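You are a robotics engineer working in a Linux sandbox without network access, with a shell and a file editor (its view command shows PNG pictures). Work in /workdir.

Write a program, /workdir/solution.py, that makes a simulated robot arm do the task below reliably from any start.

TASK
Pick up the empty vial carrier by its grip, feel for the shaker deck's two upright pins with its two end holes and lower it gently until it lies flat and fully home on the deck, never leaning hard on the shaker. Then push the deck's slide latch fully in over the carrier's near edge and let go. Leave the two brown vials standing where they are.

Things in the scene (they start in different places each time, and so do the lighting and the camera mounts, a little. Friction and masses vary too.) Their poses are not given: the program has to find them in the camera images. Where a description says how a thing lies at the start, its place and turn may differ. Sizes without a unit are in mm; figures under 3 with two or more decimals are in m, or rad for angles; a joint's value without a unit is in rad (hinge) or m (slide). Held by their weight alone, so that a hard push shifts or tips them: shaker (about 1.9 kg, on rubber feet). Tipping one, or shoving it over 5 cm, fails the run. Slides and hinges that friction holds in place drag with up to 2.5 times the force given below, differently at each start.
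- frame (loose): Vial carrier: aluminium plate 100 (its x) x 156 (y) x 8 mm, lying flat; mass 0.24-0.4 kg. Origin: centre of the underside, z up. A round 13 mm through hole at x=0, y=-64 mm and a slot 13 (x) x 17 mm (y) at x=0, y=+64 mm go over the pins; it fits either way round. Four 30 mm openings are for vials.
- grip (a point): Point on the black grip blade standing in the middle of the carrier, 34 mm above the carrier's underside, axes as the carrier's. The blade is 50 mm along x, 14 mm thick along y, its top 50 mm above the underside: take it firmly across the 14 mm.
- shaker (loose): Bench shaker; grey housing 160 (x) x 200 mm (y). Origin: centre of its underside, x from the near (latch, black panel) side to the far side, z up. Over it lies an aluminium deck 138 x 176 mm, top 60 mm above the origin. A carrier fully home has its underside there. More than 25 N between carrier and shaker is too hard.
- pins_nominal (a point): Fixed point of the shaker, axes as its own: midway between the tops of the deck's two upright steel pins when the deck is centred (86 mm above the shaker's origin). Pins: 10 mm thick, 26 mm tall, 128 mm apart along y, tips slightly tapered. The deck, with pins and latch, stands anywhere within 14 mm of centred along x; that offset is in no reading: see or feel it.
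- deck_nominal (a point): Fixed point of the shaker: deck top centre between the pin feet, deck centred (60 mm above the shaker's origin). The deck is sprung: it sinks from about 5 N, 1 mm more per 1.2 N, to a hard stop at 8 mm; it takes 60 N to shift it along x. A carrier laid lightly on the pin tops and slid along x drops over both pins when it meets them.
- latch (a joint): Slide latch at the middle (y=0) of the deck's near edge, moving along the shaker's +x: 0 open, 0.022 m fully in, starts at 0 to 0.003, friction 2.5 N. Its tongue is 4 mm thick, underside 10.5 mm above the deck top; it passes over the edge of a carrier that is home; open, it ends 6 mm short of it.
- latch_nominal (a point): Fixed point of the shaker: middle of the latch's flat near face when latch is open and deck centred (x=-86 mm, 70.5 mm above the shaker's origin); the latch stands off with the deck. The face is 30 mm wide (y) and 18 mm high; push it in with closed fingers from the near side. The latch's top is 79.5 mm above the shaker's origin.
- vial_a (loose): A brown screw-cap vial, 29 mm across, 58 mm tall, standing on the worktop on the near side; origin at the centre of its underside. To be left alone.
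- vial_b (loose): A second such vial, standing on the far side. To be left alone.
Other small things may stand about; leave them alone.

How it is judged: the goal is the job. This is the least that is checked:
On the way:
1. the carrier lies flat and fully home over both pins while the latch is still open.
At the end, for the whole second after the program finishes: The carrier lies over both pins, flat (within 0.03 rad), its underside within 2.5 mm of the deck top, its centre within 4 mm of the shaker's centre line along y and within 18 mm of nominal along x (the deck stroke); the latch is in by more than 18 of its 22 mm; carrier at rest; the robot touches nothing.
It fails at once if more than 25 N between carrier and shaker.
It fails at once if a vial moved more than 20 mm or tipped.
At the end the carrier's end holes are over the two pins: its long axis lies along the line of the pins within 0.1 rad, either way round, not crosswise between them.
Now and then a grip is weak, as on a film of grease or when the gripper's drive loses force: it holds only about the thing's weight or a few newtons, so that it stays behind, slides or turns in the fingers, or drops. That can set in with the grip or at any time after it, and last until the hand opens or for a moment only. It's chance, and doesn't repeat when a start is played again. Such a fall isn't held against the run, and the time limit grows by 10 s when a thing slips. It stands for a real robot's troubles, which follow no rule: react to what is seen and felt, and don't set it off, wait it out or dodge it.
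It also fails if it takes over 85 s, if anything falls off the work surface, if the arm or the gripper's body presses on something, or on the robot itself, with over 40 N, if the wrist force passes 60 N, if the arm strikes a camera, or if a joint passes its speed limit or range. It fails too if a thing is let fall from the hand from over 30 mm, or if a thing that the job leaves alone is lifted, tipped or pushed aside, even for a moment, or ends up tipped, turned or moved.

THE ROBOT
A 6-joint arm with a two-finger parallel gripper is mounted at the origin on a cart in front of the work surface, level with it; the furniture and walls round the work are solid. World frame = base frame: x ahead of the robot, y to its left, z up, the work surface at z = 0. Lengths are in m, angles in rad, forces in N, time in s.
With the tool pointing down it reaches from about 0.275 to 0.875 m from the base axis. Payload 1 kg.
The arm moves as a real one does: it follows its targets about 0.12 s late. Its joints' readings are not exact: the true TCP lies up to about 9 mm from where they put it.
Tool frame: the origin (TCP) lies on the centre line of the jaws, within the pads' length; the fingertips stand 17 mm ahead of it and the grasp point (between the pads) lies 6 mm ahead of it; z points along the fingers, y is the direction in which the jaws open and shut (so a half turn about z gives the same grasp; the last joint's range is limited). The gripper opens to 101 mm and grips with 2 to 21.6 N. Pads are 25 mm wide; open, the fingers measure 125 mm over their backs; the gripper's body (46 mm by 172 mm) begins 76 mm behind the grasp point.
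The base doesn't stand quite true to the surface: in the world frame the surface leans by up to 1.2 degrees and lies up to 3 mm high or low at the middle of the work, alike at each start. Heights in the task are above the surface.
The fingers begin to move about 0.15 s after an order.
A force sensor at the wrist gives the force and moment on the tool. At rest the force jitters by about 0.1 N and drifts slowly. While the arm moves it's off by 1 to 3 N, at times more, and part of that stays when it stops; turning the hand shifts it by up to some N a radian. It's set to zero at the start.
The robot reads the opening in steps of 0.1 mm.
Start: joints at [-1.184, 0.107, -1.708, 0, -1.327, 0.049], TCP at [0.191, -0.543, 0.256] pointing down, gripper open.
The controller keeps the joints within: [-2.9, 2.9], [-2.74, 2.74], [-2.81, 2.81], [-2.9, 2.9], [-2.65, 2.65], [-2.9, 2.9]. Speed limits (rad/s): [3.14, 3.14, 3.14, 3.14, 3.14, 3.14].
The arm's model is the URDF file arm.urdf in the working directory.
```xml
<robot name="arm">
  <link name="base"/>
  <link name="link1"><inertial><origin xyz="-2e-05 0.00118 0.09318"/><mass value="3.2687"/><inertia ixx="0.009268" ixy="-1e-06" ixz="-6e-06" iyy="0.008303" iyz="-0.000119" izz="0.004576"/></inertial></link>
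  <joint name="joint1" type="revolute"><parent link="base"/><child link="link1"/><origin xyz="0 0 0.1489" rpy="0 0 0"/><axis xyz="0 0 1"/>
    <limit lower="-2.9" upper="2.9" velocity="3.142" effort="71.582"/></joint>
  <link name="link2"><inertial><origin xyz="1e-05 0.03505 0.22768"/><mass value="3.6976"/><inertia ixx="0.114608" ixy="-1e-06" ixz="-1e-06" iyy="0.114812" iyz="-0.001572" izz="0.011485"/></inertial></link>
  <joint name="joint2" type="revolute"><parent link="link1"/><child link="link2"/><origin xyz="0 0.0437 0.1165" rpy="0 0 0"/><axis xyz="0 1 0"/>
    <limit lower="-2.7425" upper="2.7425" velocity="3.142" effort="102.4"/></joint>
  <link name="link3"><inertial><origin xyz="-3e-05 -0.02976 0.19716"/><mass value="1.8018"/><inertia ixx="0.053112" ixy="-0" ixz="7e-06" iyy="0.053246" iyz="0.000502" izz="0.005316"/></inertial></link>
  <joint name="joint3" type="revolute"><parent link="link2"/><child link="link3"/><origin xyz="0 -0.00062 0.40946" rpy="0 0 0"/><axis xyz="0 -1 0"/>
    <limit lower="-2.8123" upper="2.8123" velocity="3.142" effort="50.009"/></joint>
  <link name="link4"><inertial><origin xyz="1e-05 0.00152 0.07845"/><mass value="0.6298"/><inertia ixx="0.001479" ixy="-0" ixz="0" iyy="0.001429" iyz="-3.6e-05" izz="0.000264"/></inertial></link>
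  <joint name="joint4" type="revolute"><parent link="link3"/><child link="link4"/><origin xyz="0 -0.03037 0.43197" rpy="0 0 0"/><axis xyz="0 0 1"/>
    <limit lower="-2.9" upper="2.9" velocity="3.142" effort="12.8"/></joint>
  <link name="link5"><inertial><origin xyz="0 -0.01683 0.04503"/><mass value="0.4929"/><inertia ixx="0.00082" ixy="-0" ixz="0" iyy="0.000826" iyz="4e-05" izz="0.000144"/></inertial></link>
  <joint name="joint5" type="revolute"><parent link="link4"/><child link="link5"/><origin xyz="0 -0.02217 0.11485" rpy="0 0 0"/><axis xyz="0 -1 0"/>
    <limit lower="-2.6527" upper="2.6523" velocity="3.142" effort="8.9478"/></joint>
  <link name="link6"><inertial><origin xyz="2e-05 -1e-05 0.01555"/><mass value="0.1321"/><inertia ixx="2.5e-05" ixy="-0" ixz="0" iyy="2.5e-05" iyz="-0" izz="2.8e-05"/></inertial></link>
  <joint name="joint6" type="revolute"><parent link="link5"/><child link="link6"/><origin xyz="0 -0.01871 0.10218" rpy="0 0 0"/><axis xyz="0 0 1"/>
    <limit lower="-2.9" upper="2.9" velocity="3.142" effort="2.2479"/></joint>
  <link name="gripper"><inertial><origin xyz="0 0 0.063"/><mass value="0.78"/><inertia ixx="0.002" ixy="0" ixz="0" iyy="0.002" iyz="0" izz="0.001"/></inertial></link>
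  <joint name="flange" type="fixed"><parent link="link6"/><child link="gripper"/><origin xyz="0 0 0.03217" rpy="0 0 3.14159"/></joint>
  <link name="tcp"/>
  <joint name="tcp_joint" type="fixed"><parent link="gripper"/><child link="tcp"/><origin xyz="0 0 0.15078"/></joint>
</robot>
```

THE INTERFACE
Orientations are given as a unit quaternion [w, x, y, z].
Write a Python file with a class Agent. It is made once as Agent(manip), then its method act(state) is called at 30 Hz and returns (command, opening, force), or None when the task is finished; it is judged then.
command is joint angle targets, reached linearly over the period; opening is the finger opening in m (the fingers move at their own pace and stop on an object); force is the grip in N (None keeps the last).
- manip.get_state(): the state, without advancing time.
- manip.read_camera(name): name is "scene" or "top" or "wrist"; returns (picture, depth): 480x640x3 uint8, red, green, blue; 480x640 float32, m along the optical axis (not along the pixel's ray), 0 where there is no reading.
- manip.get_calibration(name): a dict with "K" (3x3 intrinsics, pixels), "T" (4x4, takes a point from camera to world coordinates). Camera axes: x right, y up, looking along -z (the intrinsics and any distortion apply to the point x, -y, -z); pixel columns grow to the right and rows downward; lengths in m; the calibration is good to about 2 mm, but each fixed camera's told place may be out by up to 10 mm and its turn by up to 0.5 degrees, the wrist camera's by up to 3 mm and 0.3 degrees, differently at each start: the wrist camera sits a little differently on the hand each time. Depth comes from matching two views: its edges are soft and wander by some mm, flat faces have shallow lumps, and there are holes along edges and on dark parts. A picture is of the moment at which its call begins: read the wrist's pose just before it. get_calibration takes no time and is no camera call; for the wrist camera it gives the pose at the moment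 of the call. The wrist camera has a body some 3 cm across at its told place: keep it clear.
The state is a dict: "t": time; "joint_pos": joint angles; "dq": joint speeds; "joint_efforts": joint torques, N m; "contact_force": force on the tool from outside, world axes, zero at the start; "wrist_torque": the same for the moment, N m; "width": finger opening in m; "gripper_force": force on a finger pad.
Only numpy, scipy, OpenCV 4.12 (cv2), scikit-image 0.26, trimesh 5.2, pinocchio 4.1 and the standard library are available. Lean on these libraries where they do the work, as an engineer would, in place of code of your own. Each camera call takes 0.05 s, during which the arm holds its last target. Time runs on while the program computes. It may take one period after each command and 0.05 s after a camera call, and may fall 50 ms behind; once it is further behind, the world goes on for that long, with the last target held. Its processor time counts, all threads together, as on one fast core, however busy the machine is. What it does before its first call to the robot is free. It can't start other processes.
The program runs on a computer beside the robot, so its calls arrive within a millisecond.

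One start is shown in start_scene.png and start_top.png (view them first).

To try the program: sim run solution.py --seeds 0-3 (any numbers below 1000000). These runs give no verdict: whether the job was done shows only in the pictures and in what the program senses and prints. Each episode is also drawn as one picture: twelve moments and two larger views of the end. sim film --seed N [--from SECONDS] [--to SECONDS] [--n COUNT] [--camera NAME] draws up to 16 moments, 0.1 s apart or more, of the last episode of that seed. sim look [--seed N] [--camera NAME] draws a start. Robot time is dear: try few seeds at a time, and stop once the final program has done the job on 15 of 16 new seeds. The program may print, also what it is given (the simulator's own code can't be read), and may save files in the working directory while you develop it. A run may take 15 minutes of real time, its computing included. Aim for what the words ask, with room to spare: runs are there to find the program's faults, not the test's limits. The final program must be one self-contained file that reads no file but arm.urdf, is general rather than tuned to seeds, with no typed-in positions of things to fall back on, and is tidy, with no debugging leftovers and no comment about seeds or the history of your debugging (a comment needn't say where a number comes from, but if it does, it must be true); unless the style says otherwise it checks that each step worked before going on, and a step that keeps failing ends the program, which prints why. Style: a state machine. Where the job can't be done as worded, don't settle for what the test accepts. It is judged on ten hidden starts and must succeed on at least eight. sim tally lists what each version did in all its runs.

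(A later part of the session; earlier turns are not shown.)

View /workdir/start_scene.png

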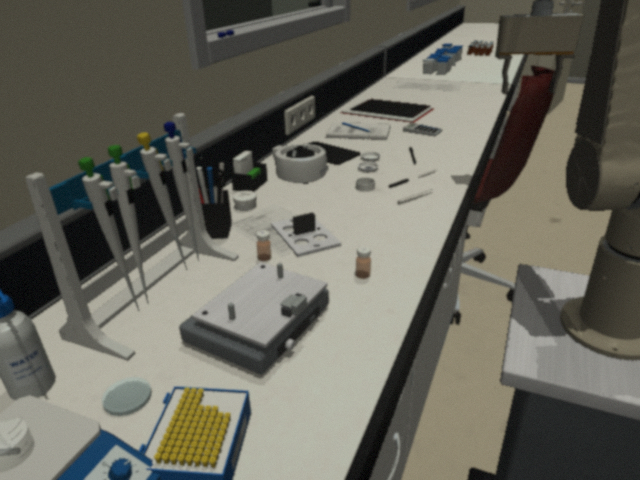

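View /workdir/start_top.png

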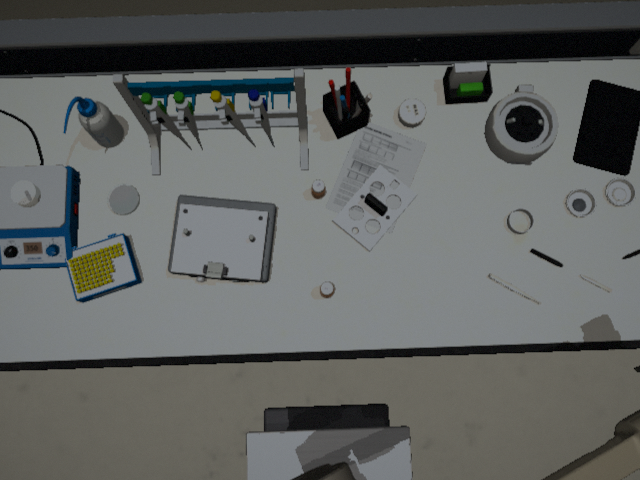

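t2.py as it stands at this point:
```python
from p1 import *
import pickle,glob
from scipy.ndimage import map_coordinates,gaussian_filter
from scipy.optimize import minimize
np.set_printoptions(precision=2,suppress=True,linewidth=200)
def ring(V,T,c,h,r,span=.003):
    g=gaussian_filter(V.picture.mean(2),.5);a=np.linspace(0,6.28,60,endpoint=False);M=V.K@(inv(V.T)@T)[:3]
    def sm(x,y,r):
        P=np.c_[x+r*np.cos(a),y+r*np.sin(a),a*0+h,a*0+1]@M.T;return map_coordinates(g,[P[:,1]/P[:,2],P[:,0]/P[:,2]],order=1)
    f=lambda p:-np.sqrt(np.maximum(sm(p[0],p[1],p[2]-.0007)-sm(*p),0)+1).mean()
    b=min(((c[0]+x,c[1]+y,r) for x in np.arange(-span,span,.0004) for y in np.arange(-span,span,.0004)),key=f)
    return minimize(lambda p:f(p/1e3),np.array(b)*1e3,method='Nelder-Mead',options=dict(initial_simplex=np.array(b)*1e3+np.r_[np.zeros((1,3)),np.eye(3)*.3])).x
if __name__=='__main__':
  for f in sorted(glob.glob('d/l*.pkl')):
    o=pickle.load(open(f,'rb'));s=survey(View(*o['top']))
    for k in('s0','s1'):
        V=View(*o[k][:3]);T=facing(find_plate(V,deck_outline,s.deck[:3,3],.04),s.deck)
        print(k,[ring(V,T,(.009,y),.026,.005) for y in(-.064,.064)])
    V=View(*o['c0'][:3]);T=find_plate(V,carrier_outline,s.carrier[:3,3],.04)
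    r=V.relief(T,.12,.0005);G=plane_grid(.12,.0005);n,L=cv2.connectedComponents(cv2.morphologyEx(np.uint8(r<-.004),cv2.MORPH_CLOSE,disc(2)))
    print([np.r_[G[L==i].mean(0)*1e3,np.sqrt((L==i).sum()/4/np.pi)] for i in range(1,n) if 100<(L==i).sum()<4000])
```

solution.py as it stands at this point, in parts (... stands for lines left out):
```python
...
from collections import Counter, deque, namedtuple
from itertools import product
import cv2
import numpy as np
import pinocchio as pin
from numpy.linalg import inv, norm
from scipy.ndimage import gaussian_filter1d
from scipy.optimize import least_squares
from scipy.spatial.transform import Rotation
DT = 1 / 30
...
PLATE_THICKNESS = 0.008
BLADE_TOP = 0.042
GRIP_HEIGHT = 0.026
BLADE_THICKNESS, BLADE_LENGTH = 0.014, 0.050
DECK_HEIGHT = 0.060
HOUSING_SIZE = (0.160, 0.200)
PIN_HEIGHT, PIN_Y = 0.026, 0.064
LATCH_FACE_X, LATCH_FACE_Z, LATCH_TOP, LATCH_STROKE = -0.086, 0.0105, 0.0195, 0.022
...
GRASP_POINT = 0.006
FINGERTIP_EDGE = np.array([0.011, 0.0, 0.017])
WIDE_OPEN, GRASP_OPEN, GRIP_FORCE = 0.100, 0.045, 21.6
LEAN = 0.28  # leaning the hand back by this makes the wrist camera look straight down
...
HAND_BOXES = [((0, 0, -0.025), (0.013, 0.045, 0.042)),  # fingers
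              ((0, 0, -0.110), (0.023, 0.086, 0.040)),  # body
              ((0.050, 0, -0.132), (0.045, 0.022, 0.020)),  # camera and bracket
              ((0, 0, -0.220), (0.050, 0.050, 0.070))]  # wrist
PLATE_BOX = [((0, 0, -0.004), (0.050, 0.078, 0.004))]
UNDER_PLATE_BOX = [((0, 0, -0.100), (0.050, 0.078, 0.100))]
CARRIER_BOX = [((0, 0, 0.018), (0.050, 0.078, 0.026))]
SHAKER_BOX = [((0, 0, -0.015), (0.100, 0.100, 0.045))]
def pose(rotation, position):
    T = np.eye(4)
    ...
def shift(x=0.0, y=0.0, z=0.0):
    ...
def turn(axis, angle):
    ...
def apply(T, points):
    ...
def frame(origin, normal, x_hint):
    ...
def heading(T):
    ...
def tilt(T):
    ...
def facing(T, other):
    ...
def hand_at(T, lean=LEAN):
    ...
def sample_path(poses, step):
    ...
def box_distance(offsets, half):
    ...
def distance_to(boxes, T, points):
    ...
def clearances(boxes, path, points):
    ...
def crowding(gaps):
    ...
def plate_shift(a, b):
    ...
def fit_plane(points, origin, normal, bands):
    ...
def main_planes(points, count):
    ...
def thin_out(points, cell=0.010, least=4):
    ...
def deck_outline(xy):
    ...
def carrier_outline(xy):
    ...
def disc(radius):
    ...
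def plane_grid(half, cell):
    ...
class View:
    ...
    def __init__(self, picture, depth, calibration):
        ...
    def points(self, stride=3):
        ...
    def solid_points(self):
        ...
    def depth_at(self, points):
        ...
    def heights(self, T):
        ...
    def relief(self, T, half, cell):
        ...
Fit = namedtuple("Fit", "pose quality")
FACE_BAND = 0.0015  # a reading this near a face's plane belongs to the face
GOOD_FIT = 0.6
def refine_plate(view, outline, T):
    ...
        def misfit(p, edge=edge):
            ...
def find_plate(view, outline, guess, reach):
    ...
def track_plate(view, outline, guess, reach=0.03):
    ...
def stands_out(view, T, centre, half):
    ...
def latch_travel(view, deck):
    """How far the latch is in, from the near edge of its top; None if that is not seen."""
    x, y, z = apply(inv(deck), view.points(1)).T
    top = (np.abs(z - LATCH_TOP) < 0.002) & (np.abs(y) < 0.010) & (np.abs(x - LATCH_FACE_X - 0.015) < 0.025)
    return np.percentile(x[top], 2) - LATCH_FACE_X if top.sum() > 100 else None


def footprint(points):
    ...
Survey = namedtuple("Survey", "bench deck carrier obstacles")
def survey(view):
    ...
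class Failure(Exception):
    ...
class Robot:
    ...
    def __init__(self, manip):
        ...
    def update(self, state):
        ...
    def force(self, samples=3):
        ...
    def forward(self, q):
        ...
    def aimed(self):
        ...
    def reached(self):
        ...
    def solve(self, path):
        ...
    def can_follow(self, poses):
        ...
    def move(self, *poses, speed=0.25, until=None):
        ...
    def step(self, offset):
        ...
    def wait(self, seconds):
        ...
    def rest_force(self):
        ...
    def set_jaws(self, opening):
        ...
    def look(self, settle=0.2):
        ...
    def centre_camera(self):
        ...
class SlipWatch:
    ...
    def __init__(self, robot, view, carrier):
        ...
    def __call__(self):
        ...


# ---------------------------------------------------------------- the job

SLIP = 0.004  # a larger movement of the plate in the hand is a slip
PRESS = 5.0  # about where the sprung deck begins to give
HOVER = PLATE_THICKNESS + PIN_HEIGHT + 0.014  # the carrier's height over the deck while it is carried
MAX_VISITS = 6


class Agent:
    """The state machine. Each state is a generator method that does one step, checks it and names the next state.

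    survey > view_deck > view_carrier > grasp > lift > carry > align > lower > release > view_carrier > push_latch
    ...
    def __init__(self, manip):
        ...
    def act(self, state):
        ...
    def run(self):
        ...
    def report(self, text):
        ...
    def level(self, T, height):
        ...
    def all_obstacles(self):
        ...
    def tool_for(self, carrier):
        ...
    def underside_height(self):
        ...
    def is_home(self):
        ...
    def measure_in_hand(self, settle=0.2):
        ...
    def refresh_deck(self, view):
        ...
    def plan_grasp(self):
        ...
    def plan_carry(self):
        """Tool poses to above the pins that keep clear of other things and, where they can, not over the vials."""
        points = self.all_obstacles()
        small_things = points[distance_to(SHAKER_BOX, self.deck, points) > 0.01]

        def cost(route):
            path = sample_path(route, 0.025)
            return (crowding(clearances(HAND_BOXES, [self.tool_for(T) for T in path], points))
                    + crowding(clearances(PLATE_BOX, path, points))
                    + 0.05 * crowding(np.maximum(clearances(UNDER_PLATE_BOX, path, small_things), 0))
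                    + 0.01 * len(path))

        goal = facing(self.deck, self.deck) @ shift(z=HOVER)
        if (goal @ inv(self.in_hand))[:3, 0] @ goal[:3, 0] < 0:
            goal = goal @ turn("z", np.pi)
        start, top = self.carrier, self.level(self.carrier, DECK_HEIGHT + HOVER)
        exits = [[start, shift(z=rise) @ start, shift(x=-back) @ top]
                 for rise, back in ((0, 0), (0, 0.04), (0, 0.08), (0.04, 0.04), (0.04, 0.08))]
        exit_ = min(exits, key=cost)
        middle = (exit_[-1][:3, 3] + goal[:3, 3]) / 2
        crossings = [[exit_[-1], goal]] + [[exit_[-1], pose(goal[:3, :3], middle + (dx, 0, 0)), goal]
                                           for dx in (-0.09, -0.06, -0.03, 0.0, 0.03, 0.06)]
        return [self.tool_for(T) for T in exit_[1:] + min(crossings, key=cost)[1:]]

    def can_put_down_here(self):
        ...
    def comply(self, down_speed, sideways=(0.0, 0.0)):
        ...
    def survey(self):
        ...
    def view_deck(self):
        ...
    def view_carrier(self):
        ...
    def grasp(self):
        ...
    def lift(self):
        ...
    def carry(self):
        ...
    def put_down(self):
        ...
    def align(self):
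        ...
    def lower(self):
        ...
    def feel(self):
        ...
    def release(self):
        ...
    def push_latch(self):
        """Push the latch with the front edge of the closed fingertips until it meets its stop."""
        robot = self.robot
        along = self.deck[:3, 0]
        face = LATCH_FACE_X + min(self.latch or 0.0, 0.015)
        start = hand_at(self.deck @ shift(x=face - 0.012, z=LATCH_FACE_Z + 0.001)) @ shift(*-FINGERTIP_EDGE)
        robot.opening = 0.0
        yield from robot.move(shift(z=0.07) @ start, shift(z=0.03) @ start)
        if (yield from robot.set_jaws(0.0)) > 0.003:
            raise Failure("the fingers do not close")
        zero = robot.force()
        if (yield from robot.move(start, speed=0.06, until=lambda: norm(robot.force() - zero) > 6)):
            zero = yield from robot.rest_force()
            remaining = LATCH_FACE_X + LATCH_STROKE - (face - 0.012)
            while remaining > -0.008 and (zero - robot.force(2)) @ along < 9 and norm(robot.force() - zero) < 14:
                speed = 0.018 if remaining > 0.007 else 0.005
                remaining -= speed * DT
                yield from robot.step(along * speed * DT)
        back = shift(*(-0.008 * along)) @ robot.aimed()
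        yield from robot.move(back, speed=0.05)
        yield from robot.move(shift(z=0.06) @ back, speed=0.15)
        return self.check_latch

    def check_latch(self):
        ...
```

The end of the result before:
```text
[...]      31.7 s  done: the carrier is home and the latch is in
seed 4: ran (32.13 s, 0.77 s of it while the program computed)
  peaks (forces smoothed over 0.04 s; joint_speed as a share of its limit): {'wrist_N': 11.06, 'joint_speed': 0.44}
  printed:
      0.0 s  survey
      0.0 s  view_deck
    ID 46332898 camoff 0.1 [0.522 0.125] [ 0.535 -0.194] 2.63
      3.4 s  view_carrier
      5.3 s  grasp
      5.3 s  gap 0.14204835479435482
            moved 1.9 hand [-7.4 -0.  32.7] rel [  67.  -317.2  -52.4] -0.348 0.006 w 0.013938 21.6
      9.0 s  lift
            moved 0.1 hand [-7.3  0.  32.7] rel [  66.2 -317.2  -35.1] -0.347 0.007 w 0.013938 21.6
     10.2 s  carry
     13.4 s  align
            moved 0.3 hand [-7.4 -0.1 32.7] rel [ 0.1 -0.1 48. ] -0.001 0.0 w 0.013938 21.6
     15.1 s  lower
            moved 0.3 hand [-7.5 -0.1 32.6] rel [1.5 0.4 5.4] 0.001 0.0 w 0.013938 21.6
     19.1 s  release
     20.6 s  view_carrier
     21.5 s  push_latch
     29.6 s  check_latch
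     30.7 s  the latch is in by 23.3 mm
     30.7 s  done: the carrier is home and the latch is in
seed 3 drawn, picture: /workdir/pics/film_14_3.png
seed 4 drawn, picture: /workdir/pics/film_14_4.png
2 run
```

```bash
cd /workdir; cat > an.py <<'E'
import sys,pickle,glob
from solution import *
from t2 import ring
np.set_printoptions(precision=1,suppress=True,linewidth=200)
R=Robot(None)
def load(i): return pickle.load(open(glob.glob(f'd/r*{i}.pkl')[0],'rb'))
def trace(o,names,k=3):
    D=o['deck']
    for n,st,q in [l for l in o['L'] if l[0] in names][::k]:
        print(n,round(st['t'],2),(inv(D)@R.forward(q))[:3,3]*1e3,(inv(D)@R.forward(st['joint_pos']))[:3,3]*1e3,'F',st['contact_force']@D[:3,:3],round(st['width']*1e3,1),round(st['gripper_force'],1))
def centring(o):
    for v in o['V']:
        if v['name']=='lower':
            V=View(*v['view']);T=facing(track_plate(V,carrier_outline,v['tool']@v['in_hand']),v['deck']);h=(inv(T)@v['deck'])[2,3]
            print('pins in carrier',[ring(V,T,(0,y),.018,.005) for y in(-.064,.064)],'expected',(inv(T)@v['deck'])[:2,3]*1e3)
E
python3 -c "
from an import *
for i in('46221428','46332898'):centring(load(i))
o=load(i);trace(o,['lower','push_latch'],4)
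cv2.imwrite('m.png',np.vstack([np.hstack([v['view'][0][...,::-1] for v in o['V'][k:k+3]]) for k in(3,6)]))
"
```

View /workdir/m.png

View /workdir/pics/film_14_3.png

```text
pins in carrier [array([ -1.5, -63.3,   4.4]), array([-1.6, 64.3,  4.3])] expected [-1.5  0.5]
pins in carrier [array([ -1.6, -65. ,   5.1]), array([-1.6, 62.7,  4.3])] expected [-1.5 -0.4]
lower 15.05 [-2.  -0.3 72. ] [-2.  -0.1 72.4] F [ 1.4 -0.5 -3.4] 13.9 21.6
lower 15.18 [-2.  -0.3 70.6] [-1.9 -0.1 72.3] F [ 1.1 -0.5 -3.3] 13.9 21.6
lower 15.32 [-2.  -0.3 69.3] [-1.9 -0.2 71. ] F [ 1.6 -0.2 -3.4] 13.9 21.6
lower 15.45 [-2.  -0.3 68. ] [-2.1 -0.4 69.3] F [ 1.2 -0.1 -2.9] 13.9 21.6
lower 15.58 [-2.  -0.3 66.6] [-1.9 -0.3 68.1] F [ 1.3 -0.2 -3.2] 13.9 21.6
lower 15.72 [-2.  -0.3 65.3] [-2.  -0.3 66.8] F [ 1.2 -0.5 -3.1] 13.9 21.6
lower 15.85 [-2.  -0.3 64. ] [-2.  -0.4 65.4] F [ 1.2 -0.3 -3. ] 13.9 21.6
lower 15.98 [-2.  -0.3 62.6] [-1.9 -0.4 64.1] F [ 1.2 -0.4 -3.3] 13.9 21.6
lower 16.12 [-2.  -0.3 60.8] [-2.  -0.4 62.8] F [ 1.4 -0.2 -3.3] 13.9 21.6
lower 16.25 [-2.  -0.3 58.4] [-1.8 -0.3 61.2] F [ 0.9 -0.4 -3.2] 13.9 21.6
lower 16.38 [-2.  -0.3 56. ] [-2.  -0.4 58.6] F [ 1.1 -0.4 -3.4] 13.9 21.6
lower 16.52 [-2.  -0.3 53.6] [-2.  -0.5 56.1] F [ 1.2 -0.4 -3.2] 13.9 21.6
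lower 16.65 [-2.  -0.3 51.2] [-1.9 -0.4 53.9] F [ 1.6 -0.2 -3.4] 13.9 21.6
lower 16.78 [-2.  -0.3 48.8] [-1.9 -0.5 51.4] F [ 1.3 -0.4 -3.1] 13.9 21.6
lower 16.92 [-2.  -0.3 46.4] [-1.9 -0.5 49.1] F [ 1.4 -0.4 -3.2] 13.9 21.6
lower 17.05 [-2.  -0.3 44.8] [-1.9 -0.5 46.7] F [ 1.6  0.  -3. ] 13.9 21.6
lower 17.18 [-2.  -0.3 43.4] [-2.  -0.6 44.8] F [ 1.  -0.1 -3.2] 13.9 21.6
lower 17.32 [-2.  -0.3 42.1] [-1.8 -0.3 43.7] F [ 1.2 -0.1 -2.9] 13.9 21.6
lower 17.45 [-2.  -0.3 40.8] [-1.9 -0.3 42.3] F [ 1.4 -0.2 -3.4] 13.9 21.6
lower 17.58 [-2.  -0.3 39.4] [-2.  -0.3 40.9] F [ 1.3  0.  -3.3] 13.9 21.6
lower 17.72 [-2.  -0.3 38.1] [-1.3 -0.  40.7] F [ 1.2 -0.1 -1.1] 13.9 21.6
lower 17.85 [-2.  -0.3 36.8] [-0.5  0.3 40.6] F [ 0.2 -0.4  1.8] 13.9 21.6
lower 17.98 [-2.  -0.3 36.1] [-0.5  0.3 39.4] F [-0.2 -0.8  3.1] 13.9 21.6
lower 18.17 [-2.  -0.3 36.5] [-0.5  0.3 38.3] F [-0.2 -0.9  4.4] 13.9 21.6
lower 18.3 [-2.  -0.3 37.1] [-0.5  0.3 38.1] F [-0.1 -1.1  4.4] 13.9 21.6
lower 18.43 [-2.  -0.3 37.6] [-0.5  0.3 38.2] F [ 0.7 -0.8  4.5] 13.9 21.6
lower 18.57 [-2.  -0.3 38.1] [-0.5  0.3 38.3] F [ 1.5 -0.9  4.3] 13.9 21.6
lower 18.7 [-2.  -0.3 38.7] [-0.6  0.2 38.7] F [ 2.  -0.6  3.8] 13.9 21.6
lower 18.83 [-2.  -0.3 39.2] [-0.8  0.2 39.1] F [ 2.8 -0.2  3.4] 13.9 21.6
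lower 18.97 [-2.  -0.3 39.7] [-1.4  0.1 39.3] F [ 2.7 -0.1  3.1] 13.9 21.6
push_latch 21.5 [-46.   -5.9 116.3] [-46.   -6.1 116.4] F [ 1.1 -0.   0.1] 100.0 0.0
push_latch 21.82 [-48.8  -5.6 115.4] [-46.1  -6.1 116.1] F [ 1.3 -0.1  0.1] 100.0 0.0
push_latch 21.95 [-64.3  -3.7 109.9] [-48.2  -5.5 115.4] F [ 1.7 -0.3  0.8] 89.0 0.0
push_latch 22.08 [-88.8  -0.7 101.4] [-62.7  -3.7 110.6] F [1.7 0.1 0.7] 70.4 0.0
push_latch 22.22 [-107.3    1.3   86.5] [-86.4  -0.9 102.5] F [ 2.   0.4 -1. ] 51.4 0.0
push_latch 22.35 [-108.     0.9   64.4] [-104.4    2.1   89.6] F [1.2 0.2 0.1] 32.3 0.0
push_latch 22.48 [-108.2    0.7   55.1] [-108.8    0.9   67.6] F [ 1.   0.6 -0.6] 13.2 0.0
push_latch 22.62 [-108.2    0.7   54.8] [-109.3    0.4   56.1] F [ 1.3  0.  -0.7] 1.1 0.0
push_latch 22.75 [-108.2    0.7   54.8] [-107.8    1.5   56. ] F [ 1.4 -0.   0.2] 0.5 0.0
push_latch 22.88 [-108.2    0.7   54.8] [-108.2    1.    55.2] F [ 1.4 -0.5 -0. ] 0.5 0.0
push_latch 23.02 [-108.2    0.7   54.8] [-107.9    1.1   55.3] F [ 1.2 -0.   0.1] 0.5 0.0
push_latch 23.15 [-108.2    0.7   54.5] [-107.9    0.9   55.2] F [ 1.3 -0.3  0.2] 0.5 0.0
push_latch 23.28 [-108.2    0.6   51.6] [-107.9    0.9   54.8] F [ 1.3 -0.2  0.3] 0.5 0.0
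push_latch 23.42 [-108.3    0.5   45.9] [-107.6    1.1   52.5] F [1.2 0.  0.1] 0.5 0.0
push_latch 23.55 [-108.4    0.3   38.9] [-108.2    0.6   46.5] F [ 1.2  0.  -0.2] 0.5 0.0
push_latch 23.68 [-108.5    0.2   32.1] [-108.4    0.3   39.5] F [ 1.3 -0.3  0.6] 0.5 0.0
push_latch 23.82 [-108.6    0.1   27. ] [-108.6    0.1   32.6] F [ 1.6 -0.3  0.1] 0.5 0.0
push_latch 23.95 [-108.7    0.    24.9] [-108.8   -0.1   27.3] F [ 1.4 -0.5 -0.3] 0.5 0.0
push_latch 24.08 [-108.7    0.    24.8] [-108.8   -0.1   24.9] F [ 1.3 -0.3 -0. ] 0.5 0.0
push_latch 24.22 [-108.7    0.    24.8] [-108.5    0.2   25. ] F [ 1.2 -0.3  0.1] 0.5 0.0
push_latch 24.35 [-108.7    0.    24.8] [-108.6    0.    24.9] F [ 1.2 -0.3 -0. ] 0.5 0.0
push_latch 24.48 [-106.9   -0.    24.8] [-108.5    0.1   25. ] F [ 1.3 -0.2 -0.1] 0.5 0.0
push_latch 24.62 [-104.5   -0.    24.8] [-107.9   -0.8   23.9] F [ 1.  -0.3 -0.3] 0.5 0.0
push_latch 24.75 [-102.1   -0.    24.8] [-105.2   -0.5   24.2] F [ 1.6 -0.1 -0.3] 0.5 0.0
push_latch 24.88 [-99.7  -0.   24.8] [-102.5   -0.2   24.5] F [ 1.2 -0.5 -0.2] 0.5 0.0
push_latch 25.02 [-97.3  -0.   24.8] [-100.4   -0.2   24.5] F [-0.3 -0.6  0.9] 0.5 0.7
push_latch 25.15 [-94.9  -0.   24.8] [-100.1   -0.3   23.6] F [-4.6  0.9  2.9] 0.5 2.9
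push_latch 25.28 [-92.5  -0.   24.8] [-98.2  -0.3  23.3] F [-5.   1.3  3. ] 0.5 3.1
push_latch 25.42 [-90.1  -0.   24.8] [-95.9  -0.3  23.2] F [-5.1  1.1  3. ] 0.5 3.1
push_latch 25.55 [-87.7  -0.   24.8] [-93.5  -0.3  23.2] F [-5.   0.6  3. ] 0.5 3.1
push_latch 25.68 [-85.7  -0.   24.8] [-91.1  -0.3  23.2] F [-5.  1.  3.] 0.5 3.1
push_latch 25.82 [-85.   -0.   24.8] [-89.1  -0.4  23.2] F [-4.8  0.8  3. ] 0.5 3.1
push_latch 25.95 [-84.4  -0.   24.8] [-88.2  -0.4  23.1] F [-4.9  0.9  3.4] 0.5 3.1
push_latch 26.08 [-83.7  -0.   24.8] [-87.6  -0.4  23.1] F [-4.9  1.   3.3] 0.5 3.1
push_latch 26.22 [-83.   -0.   24.8] [-86.9  -0.3  23.1] F [-5.1  1.   3.1] 0.5 3.1
push_latch 26.35 [-82.4  -0.   24.8] [-86.3  -0.4  23.1] F [-5.1  1.1  2.9] 0.5 3.1
push_latch 26.48 [-81.7  -0.   24.8] [-85.6  -0.4  23.1] F [-5.2  0.9  3.1] 0.5 3.1
push_latch 26.62 [-81.   -0.   24.8] [-84.9  -0.4  23.1] F [-5.2  1.   3.3] 0.5 3.1
push_latch 26.75 [-80.4  -0.   24.8] [-84.3  -0.4  23.1] F [-5.1  0.9  3.1] 0.5 3.1
push_latch 26.88 [-79.7  -0.   24.8] [-83.6  -0.4  23.1] F [-5.2  0.9  3.3] 0.5 3.1
push_latch 27.02 [-79.   -0.   24.8] [-83.   -0.4  23.1] F [-5.  1.  3.] 0.5 3.1
push_latch 27.15 [-78.4  -0.   24.8] [-82.3  -0.4  23.1] F [-5.2  1.1  3.3] 0.5 3.1
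push_latch 27.28 [-77.7  -0.   24.8] [-81.6  -0.4  23.1] F [-5.1  1.1  3.3] 0.5 3.1
push_latch 27.42 [-77.   -0.   24.8] [-81.   -0.4  23.1] F [-5.   0.9  3.3] 0.5 3.1
push_latch 27.55 [-76.4  -0.   24.8] [-80.6  -0.4  22.9] F [-5.4  1.1  3.7] 0.5 3.4
push_latch 27.68 [-75.7  -0.   24.8] [-80.5  -0.4  22.6] F [-6.3  1.1  3.9] 0.5 3.8
push_latch 27.82 [-75.   -0.   24.8] [-80.5  -0.4  22.4] F [-7.1  1.3  4.4] 0.5 4.2
push_latch 27.95 [-74.5  -0.   24.8] [-80.4  -0.5  22.1] F [-8.   1.7  4.7] 0.5 4.6
push_latch 28.08 [-75.1  -0.   24.8] [-80.4  -0.5  21.8] F [-8.7  1.7  4.7] 0.5 4.9
push_latch 28.22 [-77.7  -0.   24.8] [-80.4  -0.5  21.9] F [-8.5  1.8  4.5] 0.5 4.9
push_latch 28.35 [-80.9  -0.   24.8] [-80.6  -0.3  22.8] F [-5.5  0.4  3.4] 0.5 3.4
push_latch 28.48 [-82.5  -0.   24.8] [-80.9  -0.3  24.2] F [-1.6 -0.5  1.5] 0.5 1.5
push_latch 28.62 [-82.5  -0.   24.8] [-81.2  -0.2  24.7] F [ 0.8 -0.5 -0.4] 0.5 0.1
push_latch 28.75 [-82.5  -0.   25.5] [-81.2   0.1  25.2] F [ 1.3 -0.3 -0.1] 0.5 0.0
push_latch 28.88 [-82.4   0.2  32.9] [-81.7  -0.1  25.9] F [ 1.6 -0.  -0.2] 0.5 0.0
push_latch 29.02 [-82.1   0.5  46.7] [-83.8  -1.2  30.6] F [ 1.1 -0.  -0.7] 0.5 0.0
push_latch 29.15 [-81.9   0.8  62.8] [-82.4   0.1  45.1] F [ 1.1  0.5 -0.5] 0.5 0.0
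push_latch 29.28 [-81.7   1.1  76.7] [-81.7   0.9  61.6] F [ 1.  -1.2 -0.1] 0.5 0.0
push_latch 29.42 [-81.6   1.3  84.1] [-81.2   1.5  75.9] F [1.5 0.  0.2] 0.5 0.0
push_latch 29.55 [-81.6   1.3  84.8] [-81.    1.7  84. ] F [ 1.5 -0.5  0.2] 0.5 0.0
```

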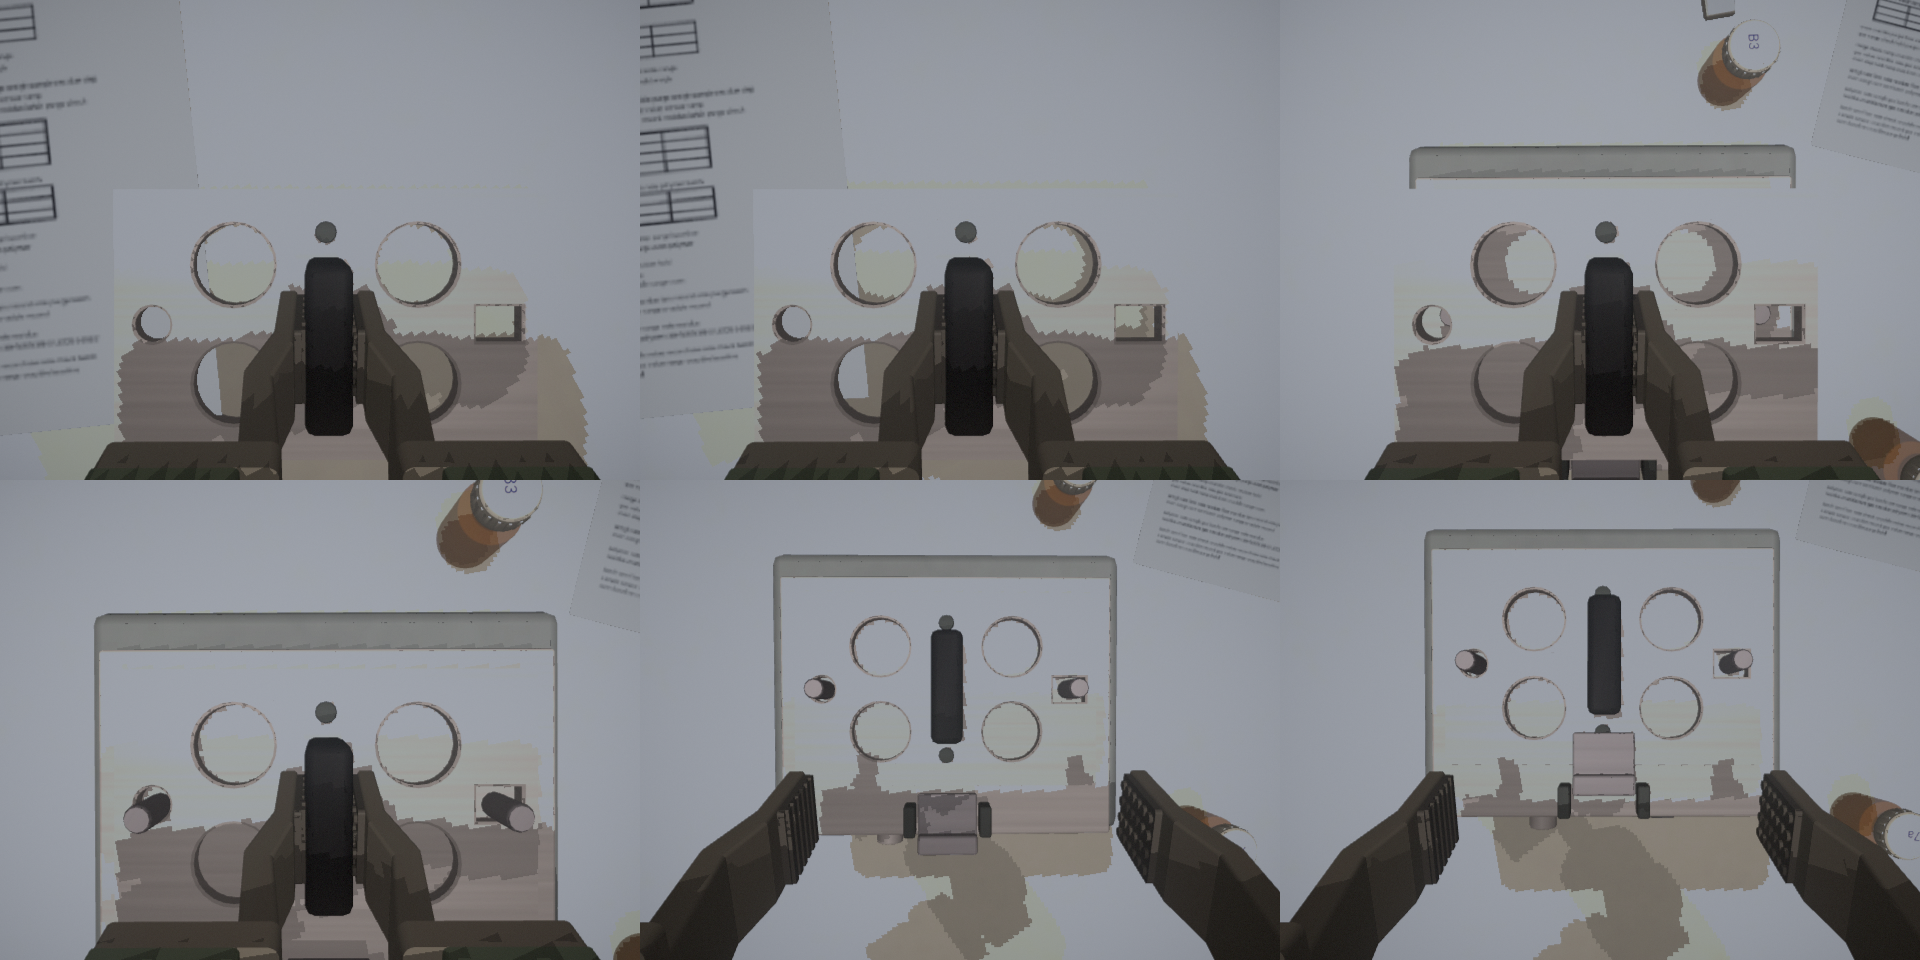

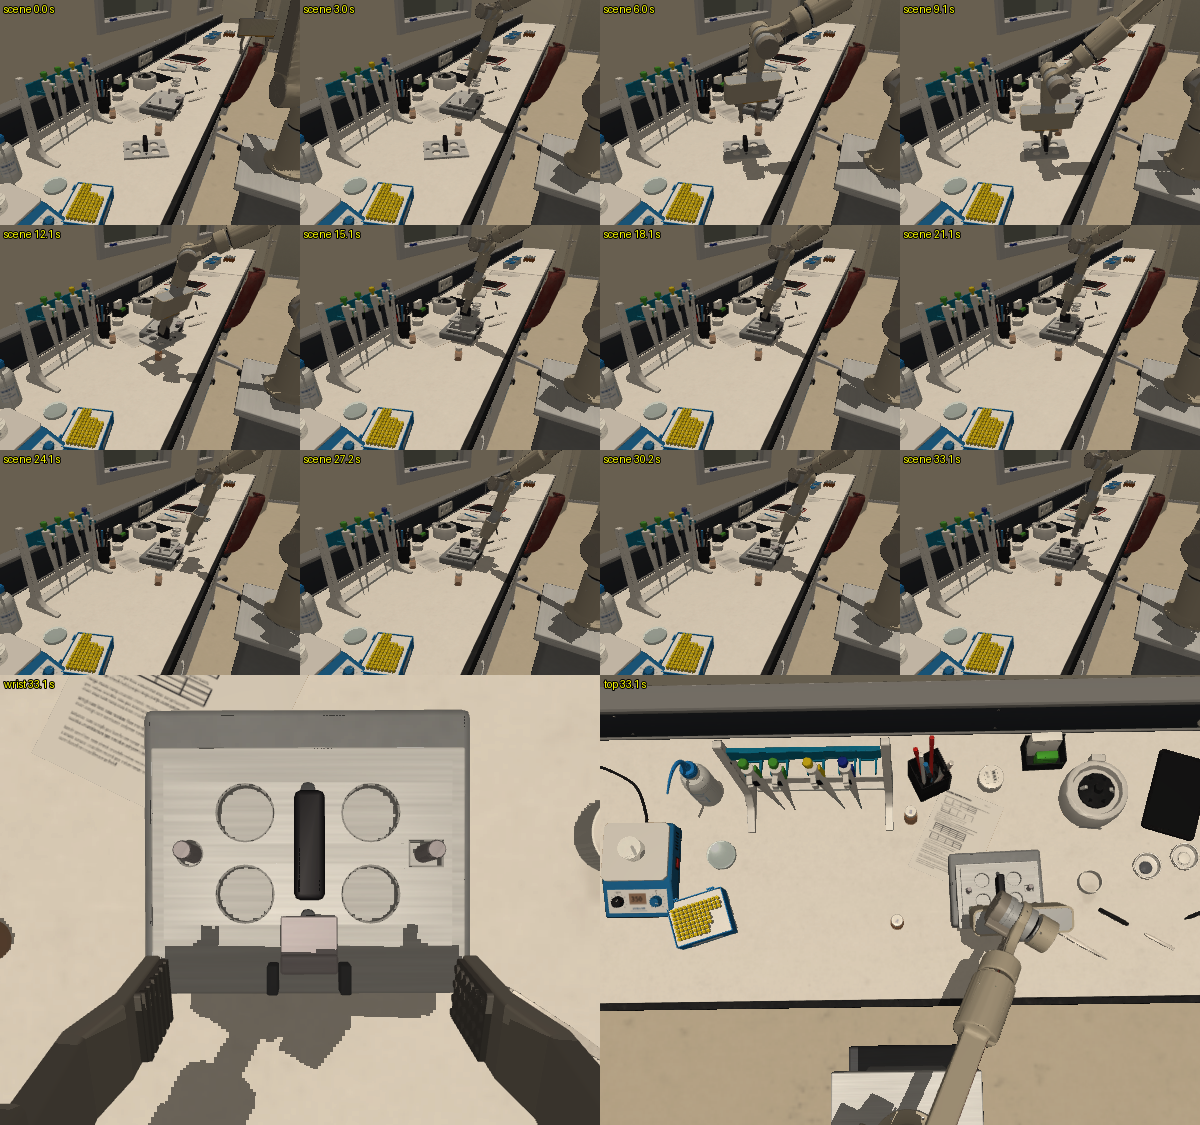

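```bash
cd /workdir; python3 - <<'E'
s=open('p2.py').read()
a=s.index("            remaining = LATCH_FACE_X"); b=s.index("        back = shift(*(-0.008")
s=s[:a]+'''            for _ in range(round(4.5 / DT)):
                tip = apply(inv(self.deck) @ robot.reached(), FINGERTIP_EDGE)[0]
                remaining, push = LATCH_FACE_X + LATCH_STROKE - tip, zero - robot.force(2)
                if remaining < -0.005 or push @ along > LATCH_PUSH or norm(push) > 14:
                    break
                yield from robot.step(along * (0.018 if remaining > 0.009 else 0.008) * DT)
'''+s[b:]
s=s.replace("-0.008 * along","-0.012 * along").replace("LATCH_FACE_Z + 0.001","LATCH_FACE_Z + 0.0025")
s=s.replace("MAX_VISITS = 6","LATCH_PUSH = 8.5  # more than the latch's friction, less than it takes to slide the shaker\nMAX_VISITS = 6")
s=s.replace("goal = facing(self.deck, self.deck) @","goal = self.deck @")
open('p2.py','w').write(s)
s=open('p1.py').read()
s=s.replace("    return np.percentile(x[top], 2) - LATCH_FACE_X if","    rounding = 0.001  # the soft edge makes the top seem to begin this much later\n    return np.percentile(x[top], 2) - rounding - LATCH_FACE_X if")
open('p1.py','w').write(s)
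E
cat p1.py p2.py > solution.py; cat solution.py dbg.py > dev.py; sim run dev.py --seeds 5-8;  sim run dev.py --seeds 0-2
```

```text
seed 5: ran (31.98 s, 0.77 s of it while the program computed)
  peaks (forces smoothed over 0.04 s; joint_speed as a share of its limit): {'wrist_N': 10.99, 'joint_speed': 0.45}
  printed:
      0.0 s  survey
      0.0 s  view_deck
    ID 25617831 camoff 0.8 [ 0.498 -0.124] [0.644 0.137] 1.98
      2.7 s  view_carrier
      4.6 s  grasp
      4.6 s  gap 0.01328054788607401
            moved 1.0 hand [-7.3 -0.  31.9] rel [107.9 278.5 -53.3] -1.075 0.005 w 0.013938 21.6
      9.0 s  lift
            moved 0.2 hand [-7.3 -0.  31.9] rel [106.8 278.6 -36.6] -1.076 0.006 w 0.013938 21.6
     10.1 s  carry
     14.2 s  align
            moved 1.5 hand [-7.8  0.1 32.2] rel [-0.2  0.1 48. ] -0.001 0.017 w 0.013938 21.6
     15.8 s  lower
            moved 0.3 hand [-7.8  0.  32.1] rel [ 2.  -0.2  5.9] -0.0 0.001 w 0.013938 21.6
     19.9 s  release
     21.4 s  view_carrier
     22.3 s  push_latch
     29.5 s  check_latch
     30.6 s  the latch is in by 22.7 mm
     30.6 s  done: the carrier is home and the latch is in
seed 6: ran (33.75 s, 0.97 s of it while the program computed)
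  peaks (forces smoothed over 0.04 s; joint_speed as a share of its limit): {'wrist_N': 10.36, 'joint_speed': 0.45}
  printed:
      0.0 s  survey
      0.0 s  view_deck
    ID 06646702 camoff 1.0 [0.544 0.083] [ 0.493 -0.186] 1.45
      3.3 s  view_carrier
      5.1 s  grasp
      5.1 s  gap 0.10841423781341801
            moved 2.9 hand [-9.5 -0.4 32.3] rel [ -34.2 -279.6  -53. ] 1.501 0.01 w 0.013938 21.6
     10.0 s  lift
            moved 0.4 hand [-9.5 -0.5 32.4] rel [ -34.9 -279.2  -35.4] 1.499 0.009 w 0.013938 21.6
     11.1 s  carry
     15.6 s  align
            moved 0.4 hand [-9.5 -0.3 32.3] rel [-0.  -0.4 48. ] 0.002 0.001 w 0.013938 21.6
     17.2 s  lower
            moved 0.2 hand [-9.5 -0.4 32.3] rel [1.5 0.4 5.9] 0.0 0.001 w 0.013938 21.6
     21.2 s  release
     22.7 s  view_carrier
     23.6 s  push_latch
     31.2 s  check_latch
     32.3 s  the latch is in by 21.7 mm
     32.3 s  done: the carrier is home and the latch is in
seed 7: ran (30.93 s, 1.15 s of it while the program computed)
  peaks (forces smoothed over 0.04 s; joint_speed as a share of its limit): {'wrist_N': 10.22, 'joint_speed': 0.37}
  printed:
      0.0 s  survey
      0.0 s  view_deck
    ID 45952266 camoff -0.7 [ 0.532 -0.179] [0.576 0.101] 0.31
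      2.6 s  view_carrier
      4.5 s  grasp
      4.5 s  gap 0.06423774366751561
            moved 2.2 hand [-7.9 -0.2 32.8] rel [ 12.8 286.5 -51.9] 0.402 0.005 w 0.013938 21.6
      8.4 s  lift
            moved 0.2 hand [-7.8 -0.1 32.9] rel [ 12.  286.3 -34.6] 0.401 0.004 w 0.013938 21.6
      9.5 s  carry
     12.5 s  align
            moved 0.3 hand [-7.9 -0.3 32.9] rel [-0.1  0.7 47.9] -0.0 0.001 w 0.013938 21.6
     14.1 s  lower
            moved 0.6 hand [-8.  -0.3 32.9] rel [ 1.6 -0.4  5.1] 0.004 0.001 w 0.013938 21.6
     18.2 s  release
     19.7 s  view_carrier
     20.6 s  push_latch
     28.4 s  check_latch
     29.5 s  the latch is in by 22.8 mm
     29.5 s  done: the carrier is home and the latch is in
seed 8: ran (32.77 s, 0.92 s of it while the program computed)
  peaks (forces smoothed over 0.04 s; joint_speed as a share of its limit): {'wrist_N': 10.87, 'joint_speed': 0.43}
  printed:
      0.0 s  survey
      0.0 s  view_deck
    ID 01009659 camoff -1.1 [0.554 0.197] [ 0.528 -0.25 ] 3.0
      3.6 s  view_carrier
      6.0 s  grasp
      6.0 s  gap 0.09276747506450522
            moved 0.7 hand [-7.5 -0.  31.5] rel [ -77.5 -448.5  -52.5] -0.215 0.008 w 0.013938 21.6
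      9.5 s  lift
            moved 0.3 hand [-7.4  0.1 31.6] rel [ -78.1 -448.7  -35.2] -0.213 0.011 w 0.013938 21.6
     10.7 s  carry
     14.5 s  align
            moved 0.1 hand [-7.4  0.1 31.5] rel [-0.1 -0.3 48. ] -0.001 0.001 w 0.013938 21.6
     16.2 s  lower
            moved 0.2 hand [-7.4  0.2 31.6] rel [1.4 0.3 6. ] 0.001 0.001 w 0.013938 21.6
     20.2 s  release
     21.7 s  view_carrier
     22.6 s  push_latch
     30.2 s  check_latch
     31.3 s  the latch is in by 21.7 mm
     31.3 s  done: the carrier is home and the latch is in
seed 5 drawn, picture: /workdir/pics/film_18_5.png
seed 6 drawn, picture: /workdir/pics/film_18_6.png
seed 7 drawn, picture: /workdir/pics/film_18_7.png
seed 8 drawn, picture: /workdir/pics/film_18_8.png
4 run
seed 0: ran (34.13 s, 0.61 s of it while the program computed)
  peaks (forces smoothed over 0.04 s; joint_speed as a share of its limit): {'wrist_N': 10.84, 'joint_speed': 0.46}
  printed:
      0.0 s  survey
      0.0 s  view_deck
    ID 24721926 camoff 1.1 [0.602 0.211] [ 0.603 -0.135] 0.99
      3.6 s  view_carrier
      5.7 s  grasp
      5.7 s  gap 0.09358951707688996
            moved 3.8 hand [-10.6  -0.5  31.5] rel [  60.8 -347.3  -51.1] 1.178 0.012 w 0.013938 21.6
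     10.2 s  lift
            moved 0.2 hand [-10.7  -0.5  31.5] rel [  59.6 -347.   -33.7] 1.178 0.011 w 0.013938 21.6
     11.4 s  carry
     15.9 s  align
            moved 0.3 hand [-10.7  -0.4  31.5] rel [-0.1 -0.4 48. ] -0.002 0.001 w 0.013938 21.6
     17.6 s  lower
            moved 0.4 hand [-10.8  -0.4  31.5] rel [1.2 0.6 5.9] 0.003 0.001 w 0.013938 21.6
     21.6 s  release
     23.1 s  view_carrier
     24.0 s  push_latch
     31.7 s  check_latch
     32.8 s  the latch is in by 23.0 mm
     32.8 s  done: the carrier is home and the latch is in
seed 1: ran (33.17 s, 0.8 s of it while the program computed)
  peaks (forces smoothed over 0.04 s; joint_speed as a share of its limit): {'wrist_N': 10.36, 'joint_speed': 0.45}
  printed:
      0.0 s  survey
      0.0 s  view_deck
    ID 77201675 camoff -1.9 [ 0.538 -0.085] [0.583 0.235] 1.67
      2.8 s  view_carrier
      4.8 s  grasp
      4.8 s  gap 0.02638258081740891
            moved 2.2 hand [-9.2 -0.3 31.3] rel [110.3 309.1 -52.7] 1.463 0.007 w 0.013938 21.6
      9.5 s  lift
            moved 0.1 hand [-9.2 -0.3 31.3] rel [109.2 309.3 -35.2] 1.462 0.006 w 0.013938 21.6
     10.7 s  carry
     15.0 s  align
            moved 0.1 hand [-9.2 -0.3 31.3] rel [-0.3  0.3 47.9] 0.001 0.002 w 0.013938 21.6
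     16.7 s  lower
            moved 0.4 hand [-9.4 -0.3 31.2] rel [ 1.  -0.5  5.9] 0.001 0.0 w 0.013938 21.6
     20.7 s  release
     22.1 s  view_carrier
     23.1 s  push_latch
     30.6 s  check_latch
     31.7 s  the latch is in by 21.7 mm
     31.7 s  done: the carrier is home and the latch is in
seed 2: ran (32.1 s, 0.75 s of it while the program computed)
  peaks (forces smoothed over 0.04 s; joint_speed as a share of its limit): {'wrist_N': 10.9, 'joint_speed': 0.44}
  printed:
      0.0 s  survey
      0.0 s  view_deck
    ID 53513316 camoff 0.4 [0.566 0.158] [ 0.646 -0.111] 1.79
      3.5 s  view_carrier
      5.3 s  grasp
      5.3 s  gap 0.0382828054050214
            moved 3.8 hand [-10.5  -0.2  31.5] rel [ 117.3 -253.1  -53.6] -1.205 0.004 w 0.013938 21.6
      9.8 s  lift
            moved 0.3 hand [-10.5  -0.2  31.5] rel [ 116.3 -253.2  -36.3] -1.203 0.005 w 0.013938 21.6
     11.0 s  carry
     13.8 s  align
            moved 0.1 hand [-10.5  -0.1  31.5] rel [ 0.1 -0.5 48.3] -0.0 0.001 w 0.013938 21.6
     15.5 s  lower
            moved 0.6 hand [-10.6  -0.1  31.4] rel [1.4 0.3 5.8] -0.006 0.001 w 0.013938 21.6
     19.5 s  release
     21.0 s  view_carrier
     22.0 s  push_latch
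     29.6 s  check_latch
     30.7 s  the latch is in by 21.9 mm
     30.7 s  done: the carrier is home and the latch is in
seed 0 drawn, picture: /workdir/pics/film_21_0.png
seed 1 drawn, picture: /workdir/pics/film_21_1.png
seed 2 drawn, picture: /workdir/pics/film_21_2.png
3 run
```

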